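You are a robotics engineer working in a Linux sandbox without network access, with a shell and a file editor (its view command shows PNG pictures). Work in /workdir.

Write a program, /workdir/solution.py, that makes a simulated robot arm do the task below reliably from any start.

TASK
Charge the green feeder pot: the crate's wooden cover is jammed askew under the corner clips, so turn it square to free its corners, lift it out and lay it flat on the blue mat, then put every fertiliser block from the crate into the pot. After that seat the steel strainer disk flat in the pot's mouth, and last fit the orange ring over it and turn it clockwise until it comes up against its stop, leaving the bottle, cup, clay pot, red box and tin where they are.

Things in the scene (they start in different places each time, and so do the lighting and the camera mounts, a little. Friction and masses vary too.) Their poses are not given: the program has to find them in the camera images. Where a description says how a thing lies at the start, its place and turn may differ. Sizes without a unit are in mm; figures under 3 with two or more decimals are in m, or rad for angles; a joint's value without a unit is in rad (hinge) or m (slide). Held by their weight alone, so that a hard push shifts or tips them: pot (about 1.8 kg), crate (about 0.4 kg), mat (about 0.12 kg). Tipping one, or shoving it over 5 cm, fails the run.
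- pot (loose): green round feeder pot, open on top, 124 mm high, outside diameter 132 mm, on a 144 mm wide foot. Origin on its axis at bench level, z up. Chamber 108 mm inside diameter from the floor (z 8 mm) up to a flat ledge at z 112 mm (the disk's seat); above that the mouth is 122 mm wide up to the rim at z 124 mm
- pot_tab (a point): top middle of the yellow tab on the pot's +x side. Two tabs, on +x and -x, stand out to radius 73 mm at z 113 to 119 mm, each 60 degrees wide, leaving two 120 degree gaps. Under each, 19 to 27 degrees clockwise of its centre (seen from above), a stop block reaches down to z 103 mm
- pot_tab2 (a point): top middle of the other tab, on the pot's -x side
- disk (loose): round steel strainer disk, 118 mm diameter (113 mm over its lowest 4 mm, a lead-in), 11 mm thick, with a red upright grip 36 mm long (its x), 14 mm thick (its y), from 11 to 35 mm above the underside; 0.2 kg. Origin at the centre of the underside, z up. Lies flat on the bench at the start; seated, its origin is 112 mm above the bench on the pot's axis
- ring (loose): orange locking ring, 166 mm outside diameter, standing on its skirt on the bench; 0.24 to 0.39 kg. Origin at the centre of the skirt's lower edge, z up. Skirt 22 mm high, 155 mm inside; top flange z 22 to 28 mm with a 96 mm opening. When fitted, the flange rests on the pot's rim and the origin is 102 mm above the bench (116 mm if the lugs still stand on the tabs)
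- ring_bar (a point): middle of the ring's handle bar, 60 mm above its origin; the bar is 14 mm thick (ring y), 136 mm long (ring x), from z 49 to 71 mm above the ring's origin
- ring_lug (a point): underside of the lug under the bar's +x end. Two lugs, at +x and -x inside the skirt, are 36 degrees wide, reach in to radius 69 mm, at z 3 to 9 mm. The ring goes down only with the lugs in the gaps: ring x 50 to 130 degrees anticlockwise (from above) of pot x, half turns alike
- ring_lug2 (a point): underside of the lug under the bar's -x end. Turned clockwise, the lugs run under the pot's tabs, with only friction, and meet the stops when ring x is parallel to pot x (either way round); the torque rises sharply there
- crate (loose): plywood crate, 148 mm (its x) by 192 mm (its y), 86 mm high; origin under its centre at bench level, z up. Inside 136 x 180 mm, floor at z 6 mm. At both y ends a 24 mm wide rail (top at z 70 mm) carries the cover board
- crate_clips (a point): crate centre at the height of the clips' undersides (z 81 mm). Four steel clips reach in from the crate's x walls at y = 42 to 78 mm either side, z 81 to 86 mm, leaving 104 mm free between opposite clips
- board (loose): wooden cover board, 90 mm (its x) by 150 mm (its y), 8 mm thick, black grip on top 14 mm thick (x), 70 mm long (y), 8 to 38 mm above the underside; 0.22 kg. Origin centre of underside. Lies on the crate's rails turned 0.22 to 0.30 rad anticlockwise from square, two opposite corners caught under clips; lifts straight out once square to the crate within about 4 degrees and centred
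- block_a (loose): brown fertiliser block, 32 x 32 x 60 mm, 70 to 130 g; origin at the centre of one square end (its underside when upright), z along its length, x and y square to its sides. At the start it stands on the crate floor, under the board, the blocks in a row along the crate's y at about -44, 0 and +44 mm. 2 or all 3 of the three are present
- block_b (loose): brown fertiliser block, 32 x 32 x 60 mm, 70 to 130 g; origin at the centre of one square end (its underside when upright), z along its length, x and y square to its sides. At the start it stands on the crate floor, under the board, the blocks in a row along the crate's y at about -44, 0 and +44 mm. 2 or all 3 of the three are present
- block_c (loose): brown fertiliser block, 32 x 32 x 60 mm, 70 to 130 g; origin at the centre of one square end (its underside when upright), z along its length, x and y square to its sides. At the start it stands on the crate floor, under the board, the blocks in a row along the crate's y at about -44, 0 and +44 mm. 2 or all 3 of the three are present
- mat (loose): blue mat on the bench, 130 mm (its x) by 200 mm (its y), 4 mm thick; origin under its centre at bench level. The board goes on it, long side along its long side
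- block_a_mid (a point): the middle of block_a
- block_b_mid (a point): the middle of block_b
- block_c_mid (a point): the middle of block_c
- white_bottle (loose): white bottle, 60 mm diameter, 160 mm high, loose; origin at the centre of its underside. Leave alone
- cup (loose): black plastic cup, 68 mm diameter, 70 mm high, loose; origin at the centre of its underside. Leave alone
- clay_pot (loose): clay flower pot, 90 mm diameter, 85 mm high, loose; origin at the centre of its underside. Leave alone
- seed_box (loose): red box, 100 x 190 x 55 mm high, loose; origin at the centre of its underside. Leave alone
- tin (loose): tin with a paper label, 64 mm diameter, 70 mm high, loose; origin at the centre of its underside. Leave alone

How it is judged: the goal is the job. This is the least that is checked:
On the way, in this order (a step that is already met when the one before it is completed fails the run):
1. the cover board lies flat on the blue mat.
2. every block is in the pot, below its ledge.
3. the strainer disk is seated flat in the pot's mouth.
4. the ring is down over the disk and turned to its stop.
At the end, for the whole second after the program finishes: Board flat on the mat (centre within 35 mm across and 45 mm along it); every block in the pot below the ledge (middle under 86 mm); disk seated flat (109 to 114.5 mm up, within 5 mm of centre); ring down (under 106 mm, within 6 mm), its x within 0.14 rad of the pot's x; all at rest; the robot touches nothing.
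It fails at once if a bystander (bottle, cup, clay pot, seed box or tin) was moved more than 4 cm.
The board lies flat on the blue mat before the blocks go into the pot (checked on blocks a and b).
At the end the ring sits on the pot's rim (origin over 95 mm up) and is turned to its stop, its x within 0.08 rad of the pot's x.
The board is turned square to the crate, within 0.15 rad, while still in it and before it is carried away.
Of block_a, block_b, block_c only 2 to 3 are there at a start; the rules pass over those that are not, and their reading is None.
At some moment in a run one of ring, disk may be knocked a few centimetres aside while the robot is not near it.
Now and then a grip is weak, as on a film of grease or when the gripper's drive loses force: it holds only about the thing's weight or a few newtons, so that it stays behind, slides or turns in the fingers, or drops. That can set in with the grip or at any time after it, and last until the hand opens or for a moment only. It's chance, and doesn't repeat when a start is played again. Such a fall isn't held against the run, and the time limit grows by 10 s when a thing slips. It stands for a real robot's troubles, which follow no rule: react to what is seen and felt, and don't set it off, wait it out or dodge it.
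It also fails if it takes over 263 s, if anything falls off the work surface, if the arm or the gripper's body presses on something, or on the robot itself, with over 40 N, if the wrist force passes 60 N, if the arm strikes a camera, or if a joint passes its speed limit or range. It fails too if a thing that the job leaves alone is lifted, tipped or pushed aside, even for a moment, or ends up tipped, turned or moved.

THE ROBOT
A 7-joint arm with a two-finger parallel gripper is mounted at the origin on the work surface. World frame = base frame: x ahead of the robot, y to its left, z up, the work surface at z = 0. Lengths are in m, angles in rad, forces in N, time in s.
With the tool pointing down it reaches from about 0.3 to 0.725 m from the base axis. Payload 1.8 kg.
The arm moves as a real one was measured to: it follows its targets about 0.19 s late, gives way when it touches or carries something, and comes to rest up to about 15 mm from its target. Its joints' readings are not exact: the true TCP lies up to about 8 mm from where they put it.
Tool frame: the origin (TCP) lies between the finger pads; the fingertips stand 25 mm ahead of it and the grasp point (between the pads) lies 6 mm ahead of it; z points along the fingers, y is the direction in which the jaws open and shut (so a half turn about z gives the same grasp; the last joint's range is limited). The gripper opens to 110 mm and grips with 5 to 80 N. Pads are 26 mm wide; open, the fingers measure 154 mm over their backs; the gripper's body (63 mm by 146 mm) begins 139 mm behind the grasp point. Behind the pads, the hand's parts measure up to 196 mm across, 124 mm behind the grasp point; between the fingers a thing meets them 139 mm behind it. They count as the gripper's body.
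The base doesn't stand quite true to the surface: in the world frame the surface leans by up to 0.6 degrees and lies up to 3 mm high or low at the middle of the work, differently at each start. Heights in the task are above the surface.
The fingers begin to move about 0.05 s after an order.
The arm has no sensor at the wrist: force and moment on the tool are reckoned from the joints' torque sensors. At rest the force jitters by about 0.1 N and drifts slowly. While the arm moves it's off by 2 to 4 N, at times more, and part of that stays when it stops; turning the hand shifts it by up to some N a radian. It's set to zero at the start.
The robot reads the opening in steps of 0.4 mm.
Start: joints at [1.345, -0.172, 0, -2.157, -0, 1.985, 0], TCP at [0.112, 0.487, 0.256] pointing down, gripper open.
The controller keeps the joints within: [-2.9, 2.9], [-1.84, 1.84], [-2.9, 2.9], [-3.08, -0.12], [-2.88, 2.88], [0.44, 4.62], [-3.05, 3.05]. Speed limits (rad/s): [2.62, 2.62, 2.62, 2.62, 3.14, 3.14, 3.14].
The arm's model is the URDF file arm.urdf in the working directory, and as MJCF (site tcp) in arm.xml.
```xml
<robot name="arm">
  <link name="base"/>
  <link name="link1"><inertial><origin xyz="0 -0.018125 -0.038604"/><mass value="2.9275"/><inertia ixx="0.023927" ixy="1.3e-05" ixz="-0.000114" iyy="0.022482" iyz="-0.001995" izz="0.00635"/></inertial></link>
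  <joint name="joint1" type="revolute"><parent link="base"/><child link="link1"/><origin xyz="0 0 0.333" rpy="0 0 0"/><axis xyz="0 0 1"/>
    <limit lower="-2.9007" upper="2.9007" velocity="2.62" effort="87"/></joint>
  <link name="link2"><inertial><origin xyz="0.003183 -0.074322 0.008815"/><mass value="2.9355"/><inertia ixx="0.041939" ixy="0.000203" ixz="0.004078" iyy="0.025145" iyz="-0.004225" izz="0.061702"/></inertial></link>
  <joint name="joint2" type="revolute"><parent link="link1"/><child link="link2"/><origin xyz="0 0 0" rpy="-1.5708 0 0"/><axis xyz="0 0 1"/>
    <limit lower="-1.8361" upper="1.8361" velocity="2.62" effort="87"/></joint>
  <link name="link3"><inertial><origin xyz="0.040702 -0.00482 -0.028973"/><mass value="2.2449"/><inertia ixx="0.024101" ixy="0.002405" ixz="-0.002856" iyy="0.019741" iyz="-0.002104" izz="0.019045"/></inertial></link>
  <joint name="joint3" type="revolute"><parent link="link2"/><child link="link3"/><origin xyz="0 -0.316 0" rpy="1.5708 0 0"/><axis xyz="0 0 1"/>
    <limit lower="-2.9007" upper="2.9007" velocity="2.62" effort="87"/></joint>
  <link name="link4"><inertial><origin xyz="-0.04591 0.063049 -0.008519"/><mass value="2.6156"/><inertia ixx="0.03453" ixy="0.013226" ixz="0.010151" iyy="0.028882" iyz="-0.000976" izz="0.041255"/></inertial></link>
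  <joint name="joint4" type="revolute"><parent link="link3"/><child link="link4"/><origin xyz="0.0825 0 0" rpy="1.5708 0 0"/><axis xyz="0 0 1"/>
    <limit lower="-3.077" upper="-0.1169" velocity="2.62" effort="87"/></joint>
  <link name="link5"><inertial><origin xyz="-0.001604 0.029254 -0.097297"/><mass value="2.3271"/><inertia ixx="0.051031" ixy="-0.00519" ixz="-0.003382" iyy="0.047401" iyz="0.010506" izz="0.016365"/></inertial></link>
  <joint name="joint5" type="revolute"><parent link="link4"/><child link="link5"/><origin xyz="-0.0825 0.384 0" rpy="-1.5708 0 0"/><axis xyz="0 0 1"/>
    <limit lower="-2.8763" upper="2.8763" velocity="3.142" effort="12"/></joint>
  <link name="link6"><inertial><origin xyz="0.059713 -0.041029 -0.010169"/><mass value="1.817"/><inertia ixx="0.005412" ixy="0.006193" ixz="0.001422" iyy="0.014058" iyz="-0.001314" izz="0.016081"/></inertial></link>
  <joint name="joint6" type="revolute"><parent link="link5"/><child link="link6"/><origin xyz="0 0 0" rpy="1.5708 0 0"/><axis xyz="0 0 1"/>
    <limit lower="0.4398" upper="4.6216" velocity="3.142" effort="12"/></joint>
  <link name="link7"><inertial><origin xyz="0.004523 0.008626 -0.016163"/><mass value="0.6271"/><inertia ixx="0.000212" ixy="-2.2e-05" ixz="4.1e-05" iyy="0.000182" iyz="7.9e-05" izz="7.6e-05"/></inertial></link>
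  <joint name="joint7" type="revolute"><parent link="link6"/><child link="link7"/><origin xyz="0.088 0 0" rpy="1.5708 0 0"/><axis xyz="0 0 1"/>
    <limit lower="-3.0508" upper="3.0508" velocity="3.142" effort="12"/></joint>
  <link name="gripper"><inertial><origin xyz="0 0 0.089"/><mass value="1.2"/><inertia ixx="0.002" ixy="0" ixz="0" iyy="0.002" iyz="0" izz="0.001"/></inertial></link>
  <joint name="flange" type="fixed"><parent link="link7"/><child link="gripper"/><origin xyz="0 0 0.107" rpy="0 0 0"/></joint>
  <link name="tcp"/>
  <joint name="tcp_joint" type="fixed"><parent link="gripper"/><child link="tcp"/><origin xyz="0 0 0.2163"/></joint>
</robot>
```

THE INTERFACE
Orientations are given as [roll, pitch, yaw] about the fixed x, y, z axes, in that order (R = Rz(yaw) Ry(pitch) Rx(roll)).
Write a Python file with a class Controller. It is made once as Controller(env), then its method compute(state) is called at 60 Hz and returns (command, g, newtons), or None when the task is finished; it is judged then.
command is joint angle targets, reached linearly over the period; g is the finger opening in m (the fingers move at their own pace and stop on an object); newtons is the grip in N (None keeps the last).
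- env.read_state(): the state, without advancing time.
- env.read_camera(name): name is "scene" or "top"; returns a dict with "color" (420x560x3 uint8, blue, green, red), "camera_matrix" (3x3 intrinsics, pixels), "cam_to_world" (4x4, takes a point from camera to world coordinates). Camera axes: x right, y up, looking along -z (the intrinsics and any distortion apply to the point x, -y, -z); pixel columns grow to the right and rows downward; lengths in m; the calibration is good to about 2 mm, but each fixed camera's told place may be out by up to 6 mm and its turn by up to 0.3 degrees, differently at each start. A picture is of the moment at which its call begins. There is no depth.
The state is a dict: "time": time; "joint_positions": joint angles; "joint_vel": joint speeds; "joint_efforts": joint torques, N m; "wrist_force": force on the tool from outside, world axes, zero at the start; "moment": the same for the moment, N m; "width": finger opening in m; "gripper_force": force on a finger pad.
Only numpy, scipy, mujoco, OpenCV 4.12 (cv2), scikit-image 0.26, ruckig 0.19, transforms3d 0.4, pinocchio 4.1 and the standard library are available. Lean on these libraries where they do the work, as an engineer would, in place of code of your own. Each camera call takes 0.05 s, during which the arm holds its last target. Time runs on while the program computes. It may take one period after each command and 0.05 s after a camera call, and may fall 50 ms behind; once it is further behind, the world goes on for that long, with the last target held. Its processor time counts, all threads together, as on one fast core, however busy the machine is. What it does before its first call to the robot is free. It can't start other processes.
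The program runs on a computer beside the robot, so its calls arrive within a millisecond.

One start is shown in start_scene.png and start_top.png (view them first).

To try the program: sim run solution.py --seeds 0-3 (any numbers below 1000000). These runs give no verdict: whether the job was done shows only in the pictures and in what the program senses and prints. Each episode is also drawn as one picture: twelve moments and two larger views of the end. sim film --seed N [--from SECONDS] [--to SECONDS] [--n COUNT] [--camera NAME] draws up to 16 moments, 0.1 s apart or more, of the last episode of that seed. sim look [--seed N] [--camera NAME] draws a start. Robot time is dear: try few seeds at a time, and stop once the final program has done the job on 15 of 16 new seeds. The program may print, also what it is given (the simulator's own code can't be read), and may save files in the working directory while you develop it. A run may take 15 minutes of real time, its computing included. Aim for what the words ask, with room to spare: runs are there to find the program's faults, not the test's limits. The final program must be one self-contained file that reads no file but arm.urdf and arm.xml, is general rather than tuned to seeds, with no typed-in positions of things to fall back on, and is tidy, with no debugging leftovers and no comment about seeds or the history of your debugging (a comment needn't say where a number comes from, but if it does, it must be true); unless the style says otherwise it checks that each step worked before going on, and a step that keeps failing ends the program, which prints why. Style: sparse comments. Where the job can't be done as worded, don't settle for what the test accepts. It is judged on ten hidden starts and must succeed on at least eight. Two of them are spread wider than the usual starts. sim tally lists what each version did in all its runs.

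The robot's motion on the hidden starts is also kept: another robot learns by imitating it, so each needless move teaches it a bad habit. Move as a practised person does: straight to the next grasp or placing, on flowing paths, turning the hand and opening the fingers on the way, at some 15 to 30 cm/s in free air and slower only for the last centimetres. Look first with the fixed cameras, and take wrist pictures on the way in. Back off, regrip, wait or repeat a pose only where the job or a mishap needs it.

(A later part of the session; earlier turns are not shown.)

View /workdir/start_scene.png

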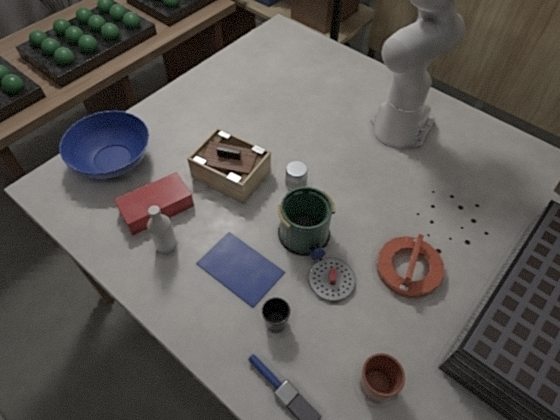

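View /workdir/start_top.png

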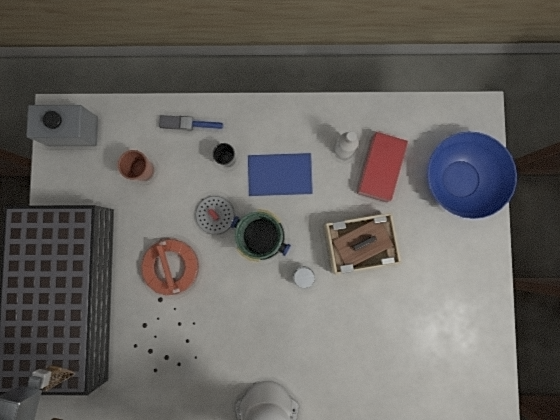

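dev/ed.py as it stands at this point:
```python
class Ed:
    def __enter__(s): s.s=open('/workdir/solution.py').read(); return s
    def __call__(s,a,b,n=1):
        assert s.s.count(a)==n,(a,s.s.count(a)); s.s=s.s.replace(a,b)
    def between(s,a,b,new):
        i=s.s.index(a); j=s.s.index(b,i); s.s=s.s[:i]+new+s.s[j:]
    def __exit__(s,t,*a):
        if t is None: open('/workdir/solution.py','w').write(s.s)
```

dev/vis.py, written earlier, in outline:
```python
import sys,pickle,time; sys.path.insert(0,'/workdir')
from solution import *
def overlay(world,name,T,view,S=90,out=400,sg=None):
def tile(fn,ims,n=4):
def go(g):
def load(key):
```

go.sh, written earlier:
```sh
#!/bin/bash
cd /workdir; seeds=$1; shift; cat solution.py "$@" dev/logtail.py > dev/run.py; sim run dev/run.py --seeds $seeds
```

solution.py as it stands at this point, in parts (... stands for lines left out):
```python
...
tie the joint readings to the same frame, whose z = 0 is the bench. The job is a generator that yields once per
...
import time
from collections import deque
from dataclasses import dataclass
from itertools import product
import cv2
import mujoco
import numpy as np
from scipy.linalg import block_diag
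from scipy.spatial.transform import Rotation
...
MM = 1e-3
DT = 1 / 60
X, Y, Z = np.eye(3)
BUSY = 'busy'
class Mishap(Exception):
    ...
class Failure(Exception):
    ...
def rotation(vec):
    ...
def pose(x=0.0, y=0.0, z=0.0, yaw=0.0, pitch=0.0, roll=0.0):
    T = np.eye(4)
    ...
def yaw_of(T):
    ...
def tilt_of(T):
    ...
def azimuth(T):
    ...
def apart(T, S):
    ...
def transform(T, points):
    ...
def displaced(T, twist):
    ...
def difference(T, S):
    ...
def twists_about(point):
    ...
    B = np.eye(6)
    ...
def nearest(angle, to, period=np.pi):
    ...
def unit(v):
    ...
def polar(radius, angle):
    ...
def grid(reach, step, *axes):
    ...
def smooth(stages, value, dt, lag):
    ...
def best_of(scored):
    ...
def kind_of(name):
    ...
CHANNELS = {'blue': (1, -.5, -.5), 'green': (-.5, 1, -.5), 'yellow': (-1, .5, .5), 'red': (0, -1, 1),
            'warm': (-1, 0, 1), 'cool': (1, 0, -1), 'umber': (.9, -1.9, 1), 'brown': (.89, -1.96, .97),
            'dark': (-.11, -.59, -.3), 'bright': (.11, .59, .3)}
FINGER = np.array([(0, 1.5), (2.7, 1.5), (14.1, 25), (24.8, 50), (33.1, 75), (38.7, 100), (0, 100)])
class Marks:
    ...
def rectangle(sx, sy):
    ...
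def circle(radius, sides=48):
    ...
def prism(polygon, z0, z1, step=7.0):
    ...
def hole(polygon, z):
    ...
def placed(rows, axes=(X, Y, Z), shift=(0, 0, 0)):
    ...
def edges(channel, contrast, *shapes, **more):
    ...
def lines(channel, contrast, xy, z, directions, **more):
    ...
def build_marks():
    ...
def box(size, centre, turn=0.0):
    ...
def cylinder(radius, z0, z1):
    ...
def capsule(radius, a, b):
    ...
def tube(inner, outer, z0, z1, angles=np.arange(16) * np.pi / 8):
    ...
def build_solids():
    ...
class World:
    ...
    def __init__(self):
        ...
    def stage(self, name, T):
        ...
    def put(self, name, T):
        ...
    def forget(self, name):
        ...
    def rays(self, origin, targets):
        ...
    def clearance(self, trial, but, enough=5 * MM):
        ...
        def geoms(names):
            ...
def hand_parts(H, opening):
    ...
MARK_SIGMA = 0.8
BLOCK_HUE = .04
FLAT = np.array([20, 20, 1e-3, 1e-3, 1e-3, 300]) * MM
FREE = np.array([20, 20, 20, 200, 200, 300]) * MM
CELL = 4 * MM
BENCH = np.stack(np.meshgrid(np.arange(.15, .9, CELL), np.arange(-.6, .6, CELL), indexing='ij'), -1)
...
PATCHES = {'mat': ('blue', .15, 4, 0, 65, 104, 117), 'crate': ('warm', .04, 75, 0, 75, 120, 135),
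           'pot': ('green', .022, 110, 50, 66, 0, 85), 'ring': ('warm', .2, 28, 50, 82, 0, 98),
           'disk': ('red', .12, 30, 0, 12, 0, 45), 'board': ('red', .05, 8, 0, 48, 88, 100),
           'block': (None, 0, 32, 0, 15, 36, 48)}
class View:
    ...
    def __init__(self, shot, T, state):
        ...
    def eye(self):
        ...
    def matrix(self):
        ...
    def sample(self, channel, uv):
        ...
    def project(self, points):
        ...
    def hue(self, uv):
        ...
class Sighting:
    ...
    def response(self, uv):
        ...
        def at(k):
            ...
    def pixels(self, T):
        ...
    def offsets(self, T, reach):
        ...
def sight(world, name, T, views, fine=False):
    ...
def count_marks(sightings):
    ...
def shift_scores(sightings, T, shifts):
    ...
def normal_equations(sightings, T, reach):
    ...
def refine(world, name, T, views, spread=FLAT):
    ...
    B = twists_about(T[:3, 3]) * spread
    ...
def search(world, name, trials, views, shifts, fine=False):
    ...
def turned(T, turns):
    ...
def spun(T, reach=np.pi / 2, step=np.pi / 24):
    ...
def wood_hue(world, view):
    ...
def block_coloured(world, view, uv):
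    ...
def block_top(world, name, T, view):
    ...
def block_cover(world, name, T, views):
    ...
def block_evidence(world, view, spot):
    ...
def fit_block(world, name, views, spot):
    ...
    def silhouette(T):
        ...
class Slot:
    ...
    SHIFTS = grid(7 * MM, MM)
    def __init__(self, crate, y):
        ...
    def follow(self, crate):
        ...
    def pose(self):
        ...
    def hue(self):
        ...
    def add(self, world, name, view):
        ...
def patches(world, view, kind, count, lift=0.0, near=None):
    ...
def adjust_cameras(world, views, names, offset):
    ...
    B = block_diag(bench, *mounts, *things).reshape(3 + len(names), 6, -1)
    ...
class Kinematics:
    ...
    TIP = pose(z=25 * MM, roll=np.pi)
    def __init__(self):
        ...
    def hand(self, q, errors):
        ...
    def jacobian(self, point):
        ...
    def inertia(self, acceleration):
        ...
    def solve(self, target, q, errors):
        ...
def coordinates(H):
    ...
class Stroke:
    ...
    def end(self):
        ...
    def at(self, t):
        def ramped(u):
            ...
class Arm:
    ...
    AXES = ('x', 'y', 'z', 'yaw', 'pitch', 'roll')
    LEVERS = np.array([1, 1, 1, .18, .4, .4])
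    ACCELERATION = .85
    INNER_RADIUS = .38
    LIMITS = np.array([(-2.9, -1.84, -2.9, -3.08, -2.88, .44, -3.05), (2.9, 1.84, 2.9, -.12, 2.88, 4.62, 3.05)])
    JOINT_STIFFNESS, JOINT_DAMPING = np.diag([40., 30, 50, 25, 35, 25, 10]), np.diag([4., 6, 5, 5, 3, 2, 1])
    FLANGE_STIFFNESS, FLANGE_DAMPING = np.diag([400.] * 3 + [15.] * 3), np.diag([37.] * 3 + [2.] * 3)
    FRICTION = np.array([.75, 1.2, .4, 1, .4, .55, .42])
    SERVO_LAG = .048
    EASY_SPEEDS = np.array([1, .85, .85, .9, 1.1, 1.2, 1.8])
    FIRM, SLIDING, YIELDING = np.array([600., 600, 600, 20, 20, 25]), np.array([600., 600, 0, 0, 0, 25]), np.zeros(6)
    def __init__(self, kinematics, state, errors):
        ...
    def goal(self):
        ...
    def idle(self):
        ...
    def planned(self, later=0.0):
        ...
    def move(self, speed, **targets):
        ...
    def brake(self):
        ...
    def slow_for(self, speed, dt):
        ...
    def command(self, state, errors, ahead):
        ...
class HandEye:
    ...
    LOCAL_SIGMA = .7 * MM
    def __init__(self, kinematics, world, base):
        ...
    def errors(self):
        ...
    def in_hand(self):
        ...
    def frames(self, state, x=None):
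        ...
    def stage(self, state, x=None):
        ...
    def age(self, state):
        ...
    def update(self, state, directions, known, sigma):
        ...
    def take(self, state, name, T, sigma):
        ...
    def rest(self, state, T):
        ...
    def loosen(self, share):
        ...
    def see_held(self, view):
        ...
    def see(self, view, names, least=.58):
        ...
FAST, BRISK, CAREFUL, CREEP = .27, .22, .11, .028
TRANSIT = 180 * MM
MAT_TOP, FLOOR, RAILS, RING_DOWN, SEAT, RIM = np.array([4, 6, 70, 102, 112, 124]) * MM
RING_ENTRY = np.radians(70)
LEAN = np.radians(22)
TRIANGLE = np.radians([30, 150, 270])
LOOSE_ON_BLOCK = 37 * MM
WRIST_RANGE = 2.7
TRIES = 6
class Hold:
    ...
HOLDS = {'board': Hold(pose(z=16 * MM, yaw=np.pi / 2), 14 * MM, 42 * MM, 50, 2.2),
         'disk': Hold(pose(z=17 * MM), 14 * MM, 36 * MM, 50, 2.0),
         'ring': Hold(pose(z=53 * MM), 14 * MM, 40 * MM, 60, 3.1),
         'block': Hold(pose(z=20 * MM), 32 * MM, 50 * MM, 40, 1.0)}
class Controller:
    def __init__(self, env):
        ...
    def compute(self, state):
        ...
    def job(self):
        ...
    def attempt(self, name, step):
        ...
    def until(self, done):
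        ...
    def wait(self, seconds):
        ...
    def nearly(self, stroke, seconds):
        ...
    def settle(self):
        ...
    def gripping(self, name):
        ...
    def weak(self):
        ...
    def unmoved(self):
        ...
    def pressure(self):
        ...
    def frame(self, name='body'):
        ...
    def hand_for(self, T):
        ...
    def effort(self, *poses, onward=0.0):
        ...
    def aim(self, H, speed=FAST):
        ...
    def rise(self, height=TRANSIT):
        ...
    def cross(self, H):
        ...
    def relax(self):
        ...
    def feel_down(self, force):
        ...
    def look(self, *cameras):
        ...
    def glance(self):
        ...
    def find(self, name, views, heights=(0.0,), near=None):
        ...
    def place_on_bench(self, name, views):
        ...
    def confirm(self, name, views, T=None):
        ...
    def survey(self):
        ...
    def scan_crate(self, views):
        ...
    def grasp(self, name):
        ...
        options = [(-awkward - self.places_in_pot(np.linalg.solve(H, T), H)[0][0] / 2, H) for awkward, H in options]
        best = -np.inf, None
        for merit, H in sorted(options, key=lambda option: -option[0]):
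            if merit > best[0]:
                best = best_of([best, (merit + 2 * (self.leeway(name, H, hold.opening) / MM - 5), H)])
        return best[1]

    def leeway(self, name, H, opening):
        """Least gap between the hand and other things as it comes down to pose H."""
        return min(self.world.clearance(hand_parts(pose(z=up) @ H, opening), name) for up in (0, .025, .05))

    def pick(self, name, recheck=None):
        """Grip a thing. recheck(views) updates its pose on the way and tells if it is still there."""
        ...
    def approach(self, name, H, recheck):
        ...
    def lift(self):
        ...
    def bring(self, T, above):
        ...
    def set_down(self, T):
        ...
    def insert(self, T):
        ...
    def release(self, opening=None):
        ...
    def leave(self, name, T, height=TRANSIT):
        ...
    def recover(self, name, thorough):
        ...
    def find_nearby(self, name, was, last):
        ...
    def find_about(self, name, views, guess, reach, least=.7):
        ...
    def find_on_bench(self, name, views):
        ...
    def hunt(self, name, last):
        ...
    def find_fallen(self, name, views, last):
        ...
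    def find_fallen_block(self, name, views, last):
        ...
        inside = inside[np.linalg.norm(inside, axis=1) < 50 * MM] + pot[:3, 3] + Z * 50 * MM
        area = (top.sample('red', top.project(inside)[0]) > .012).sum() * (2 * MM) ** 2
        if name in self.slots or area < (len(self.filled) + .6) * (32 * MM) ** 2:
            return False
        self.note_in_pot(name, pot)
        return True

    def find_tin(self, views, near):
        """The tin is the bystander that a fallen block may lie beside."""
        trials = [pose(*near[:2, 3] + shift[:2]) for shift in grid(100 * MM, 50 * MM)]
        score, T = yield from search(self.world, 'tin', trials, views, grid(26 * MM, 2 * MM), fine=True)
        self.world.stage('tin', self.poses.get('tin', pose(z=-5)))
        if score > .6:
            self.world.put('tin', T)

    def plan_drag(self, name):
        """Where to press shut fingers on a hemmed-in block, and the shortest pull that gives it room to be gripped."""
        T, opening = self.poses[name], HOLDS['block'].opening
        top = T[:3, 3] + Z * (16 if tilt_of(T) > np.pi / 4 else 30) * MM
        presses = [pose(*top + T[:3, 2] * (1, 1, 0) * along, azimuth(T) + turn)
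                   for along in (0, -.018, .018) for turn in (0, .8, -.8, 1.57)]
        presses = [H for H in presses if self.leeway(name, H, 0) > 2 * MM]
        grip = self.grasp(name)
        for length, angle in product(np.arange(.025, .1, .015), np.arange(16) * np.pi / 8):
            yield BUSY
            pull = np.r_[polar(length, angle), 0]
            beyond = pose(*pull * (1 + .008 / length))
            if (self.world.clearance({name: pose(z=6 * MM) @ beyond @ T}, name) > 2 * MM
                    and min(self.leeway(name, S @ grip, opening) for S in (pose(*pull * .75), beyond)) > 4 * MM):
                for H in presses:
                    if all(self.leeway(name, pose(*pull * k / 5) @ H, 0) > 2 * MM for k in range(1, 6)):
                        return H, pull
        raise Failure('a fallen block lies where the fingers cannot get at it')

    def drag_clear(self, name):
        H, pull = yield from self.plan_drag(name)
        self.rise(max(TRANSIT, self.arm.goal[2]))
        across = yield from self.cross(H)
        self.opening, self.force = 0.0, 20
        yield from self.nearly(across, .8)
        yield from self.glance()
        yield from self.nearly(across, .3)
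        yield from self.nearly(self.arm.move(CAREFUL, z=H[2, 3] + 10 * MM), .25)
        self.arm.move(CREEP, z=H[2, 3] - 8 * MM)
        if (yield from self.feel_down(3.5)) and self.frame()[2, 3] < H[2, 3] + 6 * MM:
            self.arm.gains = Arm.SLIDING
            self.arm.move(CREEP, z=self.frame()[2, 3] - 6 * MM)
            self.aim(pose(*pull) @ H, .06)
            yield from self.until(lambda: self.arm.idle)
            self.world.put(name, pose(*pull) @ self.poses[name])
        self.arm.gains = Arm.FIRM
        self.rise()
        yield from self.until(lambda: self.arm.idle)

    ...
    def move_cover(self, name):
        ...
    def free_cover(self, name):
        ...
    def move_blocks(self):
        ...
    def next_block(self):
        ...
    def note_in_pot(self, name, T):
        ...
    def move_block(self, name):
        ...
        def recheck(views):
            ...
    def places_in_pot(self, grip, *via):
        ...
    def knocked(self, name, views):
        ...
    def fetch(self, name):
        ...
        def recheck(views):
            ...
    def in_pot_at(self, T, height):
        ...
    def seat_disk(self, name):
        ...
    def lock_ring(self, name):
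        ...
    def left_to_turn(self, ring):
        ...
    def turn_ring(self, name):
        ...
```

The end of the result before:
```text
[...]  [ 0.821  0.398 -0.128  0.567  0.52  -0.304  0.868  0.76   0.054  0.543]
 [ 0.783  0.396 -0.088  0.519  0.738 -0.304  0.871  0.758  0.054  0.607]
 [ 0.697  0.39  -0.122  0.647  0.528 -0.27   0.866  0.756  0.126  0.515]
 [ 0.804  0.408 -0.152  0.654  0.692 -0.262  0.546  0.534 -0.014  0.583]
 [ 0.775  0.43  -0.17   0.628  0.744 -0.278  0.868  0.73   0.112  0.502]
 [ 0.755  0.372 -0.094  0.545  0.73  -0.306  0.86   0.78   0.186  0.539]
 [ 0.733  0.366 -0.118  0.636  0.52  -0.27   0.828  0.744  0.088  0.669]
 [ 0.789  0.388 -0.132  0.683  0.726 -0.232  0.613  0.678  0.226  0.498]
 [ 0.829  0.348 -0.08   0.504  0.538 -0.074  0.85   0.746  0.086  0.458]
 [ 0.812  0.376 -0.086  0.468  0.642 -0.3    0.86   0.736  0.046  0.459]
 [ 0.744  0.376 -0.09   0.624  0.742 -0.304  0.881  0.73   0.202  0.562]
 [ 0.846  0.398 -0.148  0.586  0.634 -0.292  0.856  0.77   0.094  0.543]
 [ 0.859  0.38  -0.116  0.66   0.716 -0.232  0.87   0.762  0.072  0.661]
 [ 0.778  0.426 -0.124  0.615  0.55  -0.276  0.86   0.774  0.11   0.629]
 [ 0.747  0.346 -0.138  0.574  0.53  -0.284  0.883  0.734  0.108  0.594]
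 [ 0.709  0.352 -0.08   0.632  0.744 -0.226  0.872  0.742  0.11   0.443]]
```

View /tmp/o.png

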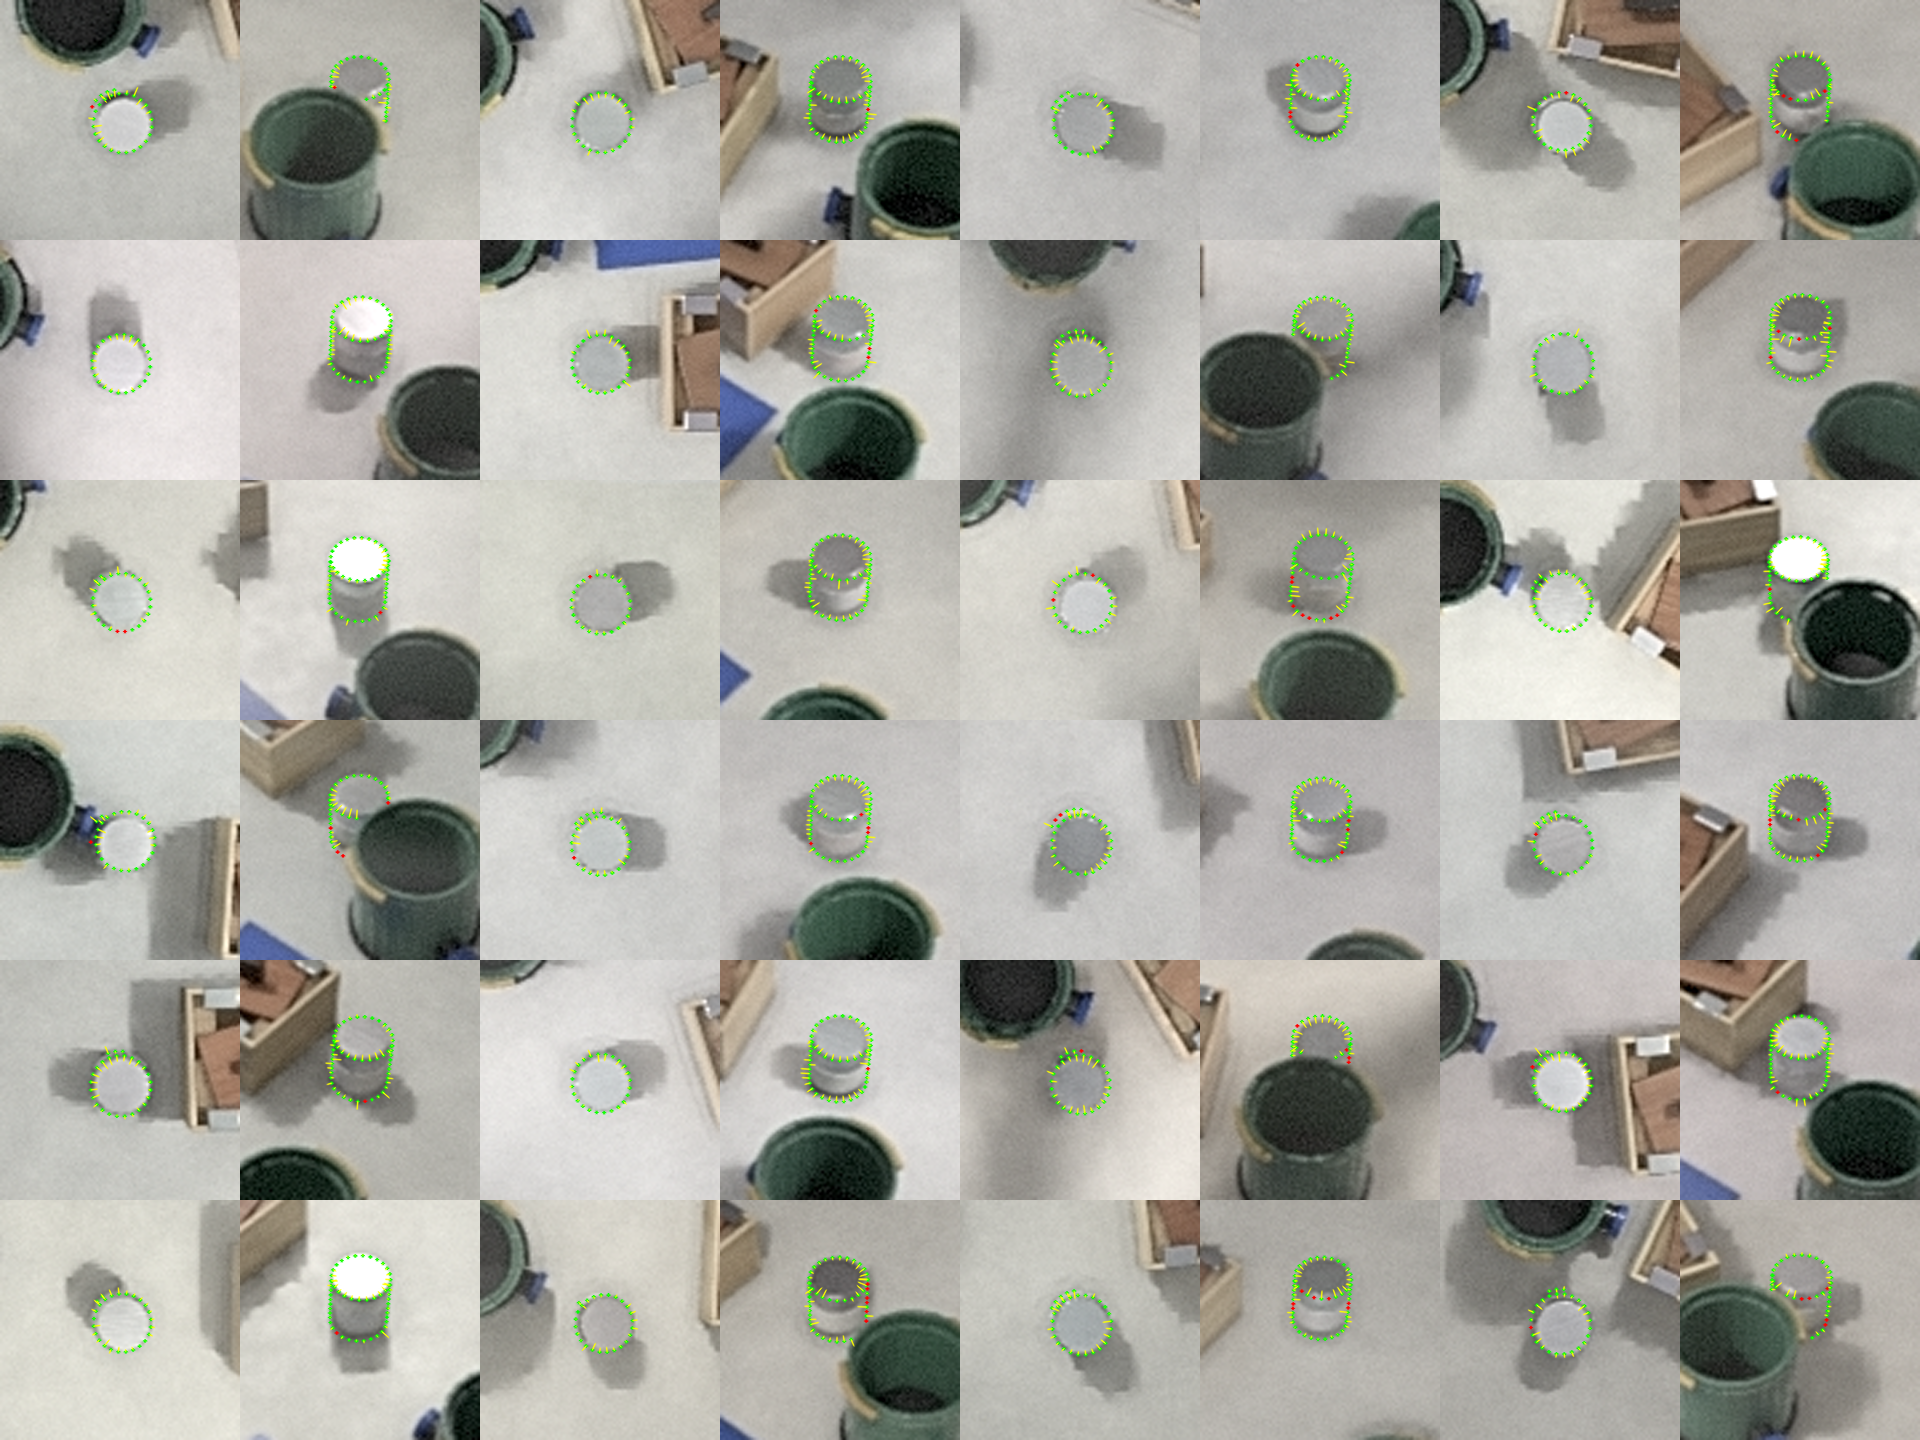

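```bash
cd /workdir && python - <<'E'
import sys; sys.path.insert(0,'dev')
from ed import Ed
with Ed() as r:
    r.between("    def find_tin(","    def plan_drag",'''    def find_tin(self, views, near):
        """Look for the tin, or the cup of much the same size, beside a fallen block."""
        best = .68, None
        self.world.forget('tin')
        for shift in grid(100 * MM, 50 * MM):
            trial = pose(*near[:2, 3] + shift[:2])
            score, T = yield from search(self.world, 'tin', [trial], views, grid(26 * MM, 2 * MM), fine=True)
            if score > best[0] and self.world.clearance({'tin': T}, 'tin') > -3 * MM:
                best = score, T
        self.world.forget('tin')
        if best[1] is not None:
            self.world.put('tin', best[1])

''')
E
cat > dev/gs2.py <<'E'
from vis import *
from multiprocessing import Pool
c=Controller(None); w=c.world; C=pose(.45,-.3,yaw=.3); w.put('crate',C); w.put('pot',pose(.52,0)); w.put('tin',pose(.39,-.11)); c.strays=['block0']
c.arm=Arm(c.kin,dict(time=0,joint_positions=np.array([0,-.172,0,-2.157,0,1.985,0])),np.zeros(16))
def one(a):
    i,inside=a; rng=np.random.default_rng(i)
    while True:
        T=C@pose(rng.uniform(-.055,.055),rng.uniform(-.075,.075),.022,rng.uniform(0,np.pi),np.pi/2) if inside else pose(rng.uniform(.38,.6),rng.uniform(-.22,-.05),.016,rng.uniform(0,np.pi),np.pi/2)
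        if w.clearance({'block0':pose(z=.002)@T},'block0')>0 and (inside or apart(T,C)>.1): break
    w.put('block0',T); t=time.process_time()
    if c.leeway('block0',c.grasp('block0'),.05)>=.002: return 1,0,0,0,0
    try: H,p=go(c.plan_drag('block0'))
    except Failure: return 0,0,1,0,0
    return 0,1,0,np.linalg.norm(p),time.process_time()-t
for ins in(1,0):
    r=np.array(Pool(4).map(one,[(i,ins) for i in range(100)])); print(r.mean(0),r.max(0))
E
python dev/gs2.py; time dev/go.sh 11 dev/pa.py dev/fault.py
```

```text
[0.15  0.37  0.48  0.012 0.06 ] [1.    1.    1.    0.07  0.318]
[0.59  0.4   0.01  0.018 0.07 ] [1.    1.    1.    0.1   0.322]
seed 11: ran (31.65 s, 0.32 s of it while the program computed)
  peaks (forces smoothed over 0.04 s; joint_speed as a share of its limit): {'wrist_N': 6.89, 'joint_speed': 0.39}
  printed:
    [5.0]   pick board True 0.0116 [  0.3  -0.  -15.1]
    [7.2] FAULT ('board', 'z>.13') [ 0.386 -0.327  0.133]
    [7.5] Trying again: the board slipped out of the fingers
    [8.7]   find_nearby board True [ 0.388 -0.324  0.07 ] tilt 0.0
    [10.3]   pick board True 0.0116 [ -0.2   0.  -15.5]
    [15.0]   set_down board 0.0013 off [ 0.6 -0.6]
    [15.7]   scan_crate 0:0.100/98[-2. -4.] 1:0.109/49[1. 1.] 2:0.004/49[ 1. -1.]
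    [17.4]   scan_crate 0:0.094/139[-2. -4.] 1:0.109/49[0. 0.] 2:0.004/49[ 1. -2.]
    [19.3]   pick block0 True 0.0299 [ 6.8 -0.  -7.7]
    [20.0]   scan_crate 1:0.109/98[ 2. -1.] 2:0.004/49[ 3. -1.]
    [20.0] FAULT ('block', 'z>.12') [ 0.355 -0.369  0.132]
    [20.4] Trying again: the block slipped out of the fingers
    [21.5]   find_nearby block0 False
    [24.2]   find_fallen_block block0 True [ 0.392 -0.37   0.022] tilt 1.5708
    [25.1]   scan_crate 1:0.105/131[0. 0.] 2:0.004/49[ 4. -2.]
    [27.0]   pick block1 True 0.0299 [-6.8  0.  -7.6]
    [27.7]   scan_crate 2:0.003/98[ 4. -2.]
    [29.1] FAULT ('block', 'pot<.05 and z>.18') [ 0.474 -0.066  0.212]
    [29.5] Trying again: the block slipped out of the fingers
    [30.4] Stopped: a fallen block lies where the fingers cannot get at it
    [30.4] log 476659
seed 11 drawn, picture: /workdir/pics/film_42_11.png
1 run

real	2m4.157s
user	0m0.070s
sys	0m0.028s
```

```bash
cd /workdir && python - <<'E'
import sys; sys.path.insert(0,'dev')
from ed import Ed
with Ed() as r:
    r.between("    def leeway(","    def pick(",'''    def leeway(self, name, H, opening, enough=5 * MM):
        """Least gap between the hand and other things as it comes down to pose H."""
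        return min(self.world.clearance(hand_parts(pose(z=up) @ H, opening), name, enough) for up in (0, .025, .05))

''')
    r.between("    def plan_drag(","    def drag_clear",'''    def plan_drag(self, name):
        """Where to press shut fingers on a hemmed-in block, and a short pull that gives it room to be gripped."""
        T, opening = self.poses[name], HOLDS['block'].opening
        top = T[:3, 3] + Z * (16 if tilt_of(T) > np.pi / 4 else 30) * MM
        presses = [pose(*top + T[:3, 2] * (1, 1, 0) * along, azimuth(T) + turn)
                   for along in (0, -.018, .018) for turn in (0, .8, -.8, 1.57)]
        presses = [H for H in presses if self.leeway(name, H, 0) > MM]
        grip, pulls = self.grasp(name), []
        grip[:2, 3] = T[:2, 3]
        for pull in grid(72 * MM, 12 * MM):
            yield BUSY
            if self.world.clearance({name: pose(*pull + Z * 6 * MM) @ T}, name) > 2 * MM:
                room = self.leeway(name, pose(*pull) @ grip, opening, 12 * MM)
                pulls += [(room - .05 * np.linalg.norm(pull), pull)] if room > 3 * MM else []
        for (_, pull), H in product(sorted(pulls, key=lambda option: -option[0]), presses):
            yield BUSY
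            if all(self.leeway(name, pose(*pull * k / 5) @ H, 0) > MM for k in range(1, 6)):
                return H, pull
        raise Failure('a fallen block lies where the fingers cannot get at it')

''')
E
python dev/gs2.py
```

```text
[0.15  0.77  0.08  0.031 0.29 ] [1.    1.    1.    0.073 0.534]
[0.59  0.41  0.    0.018 0.158] [1.    1.    0.    0.077 0.604]
```

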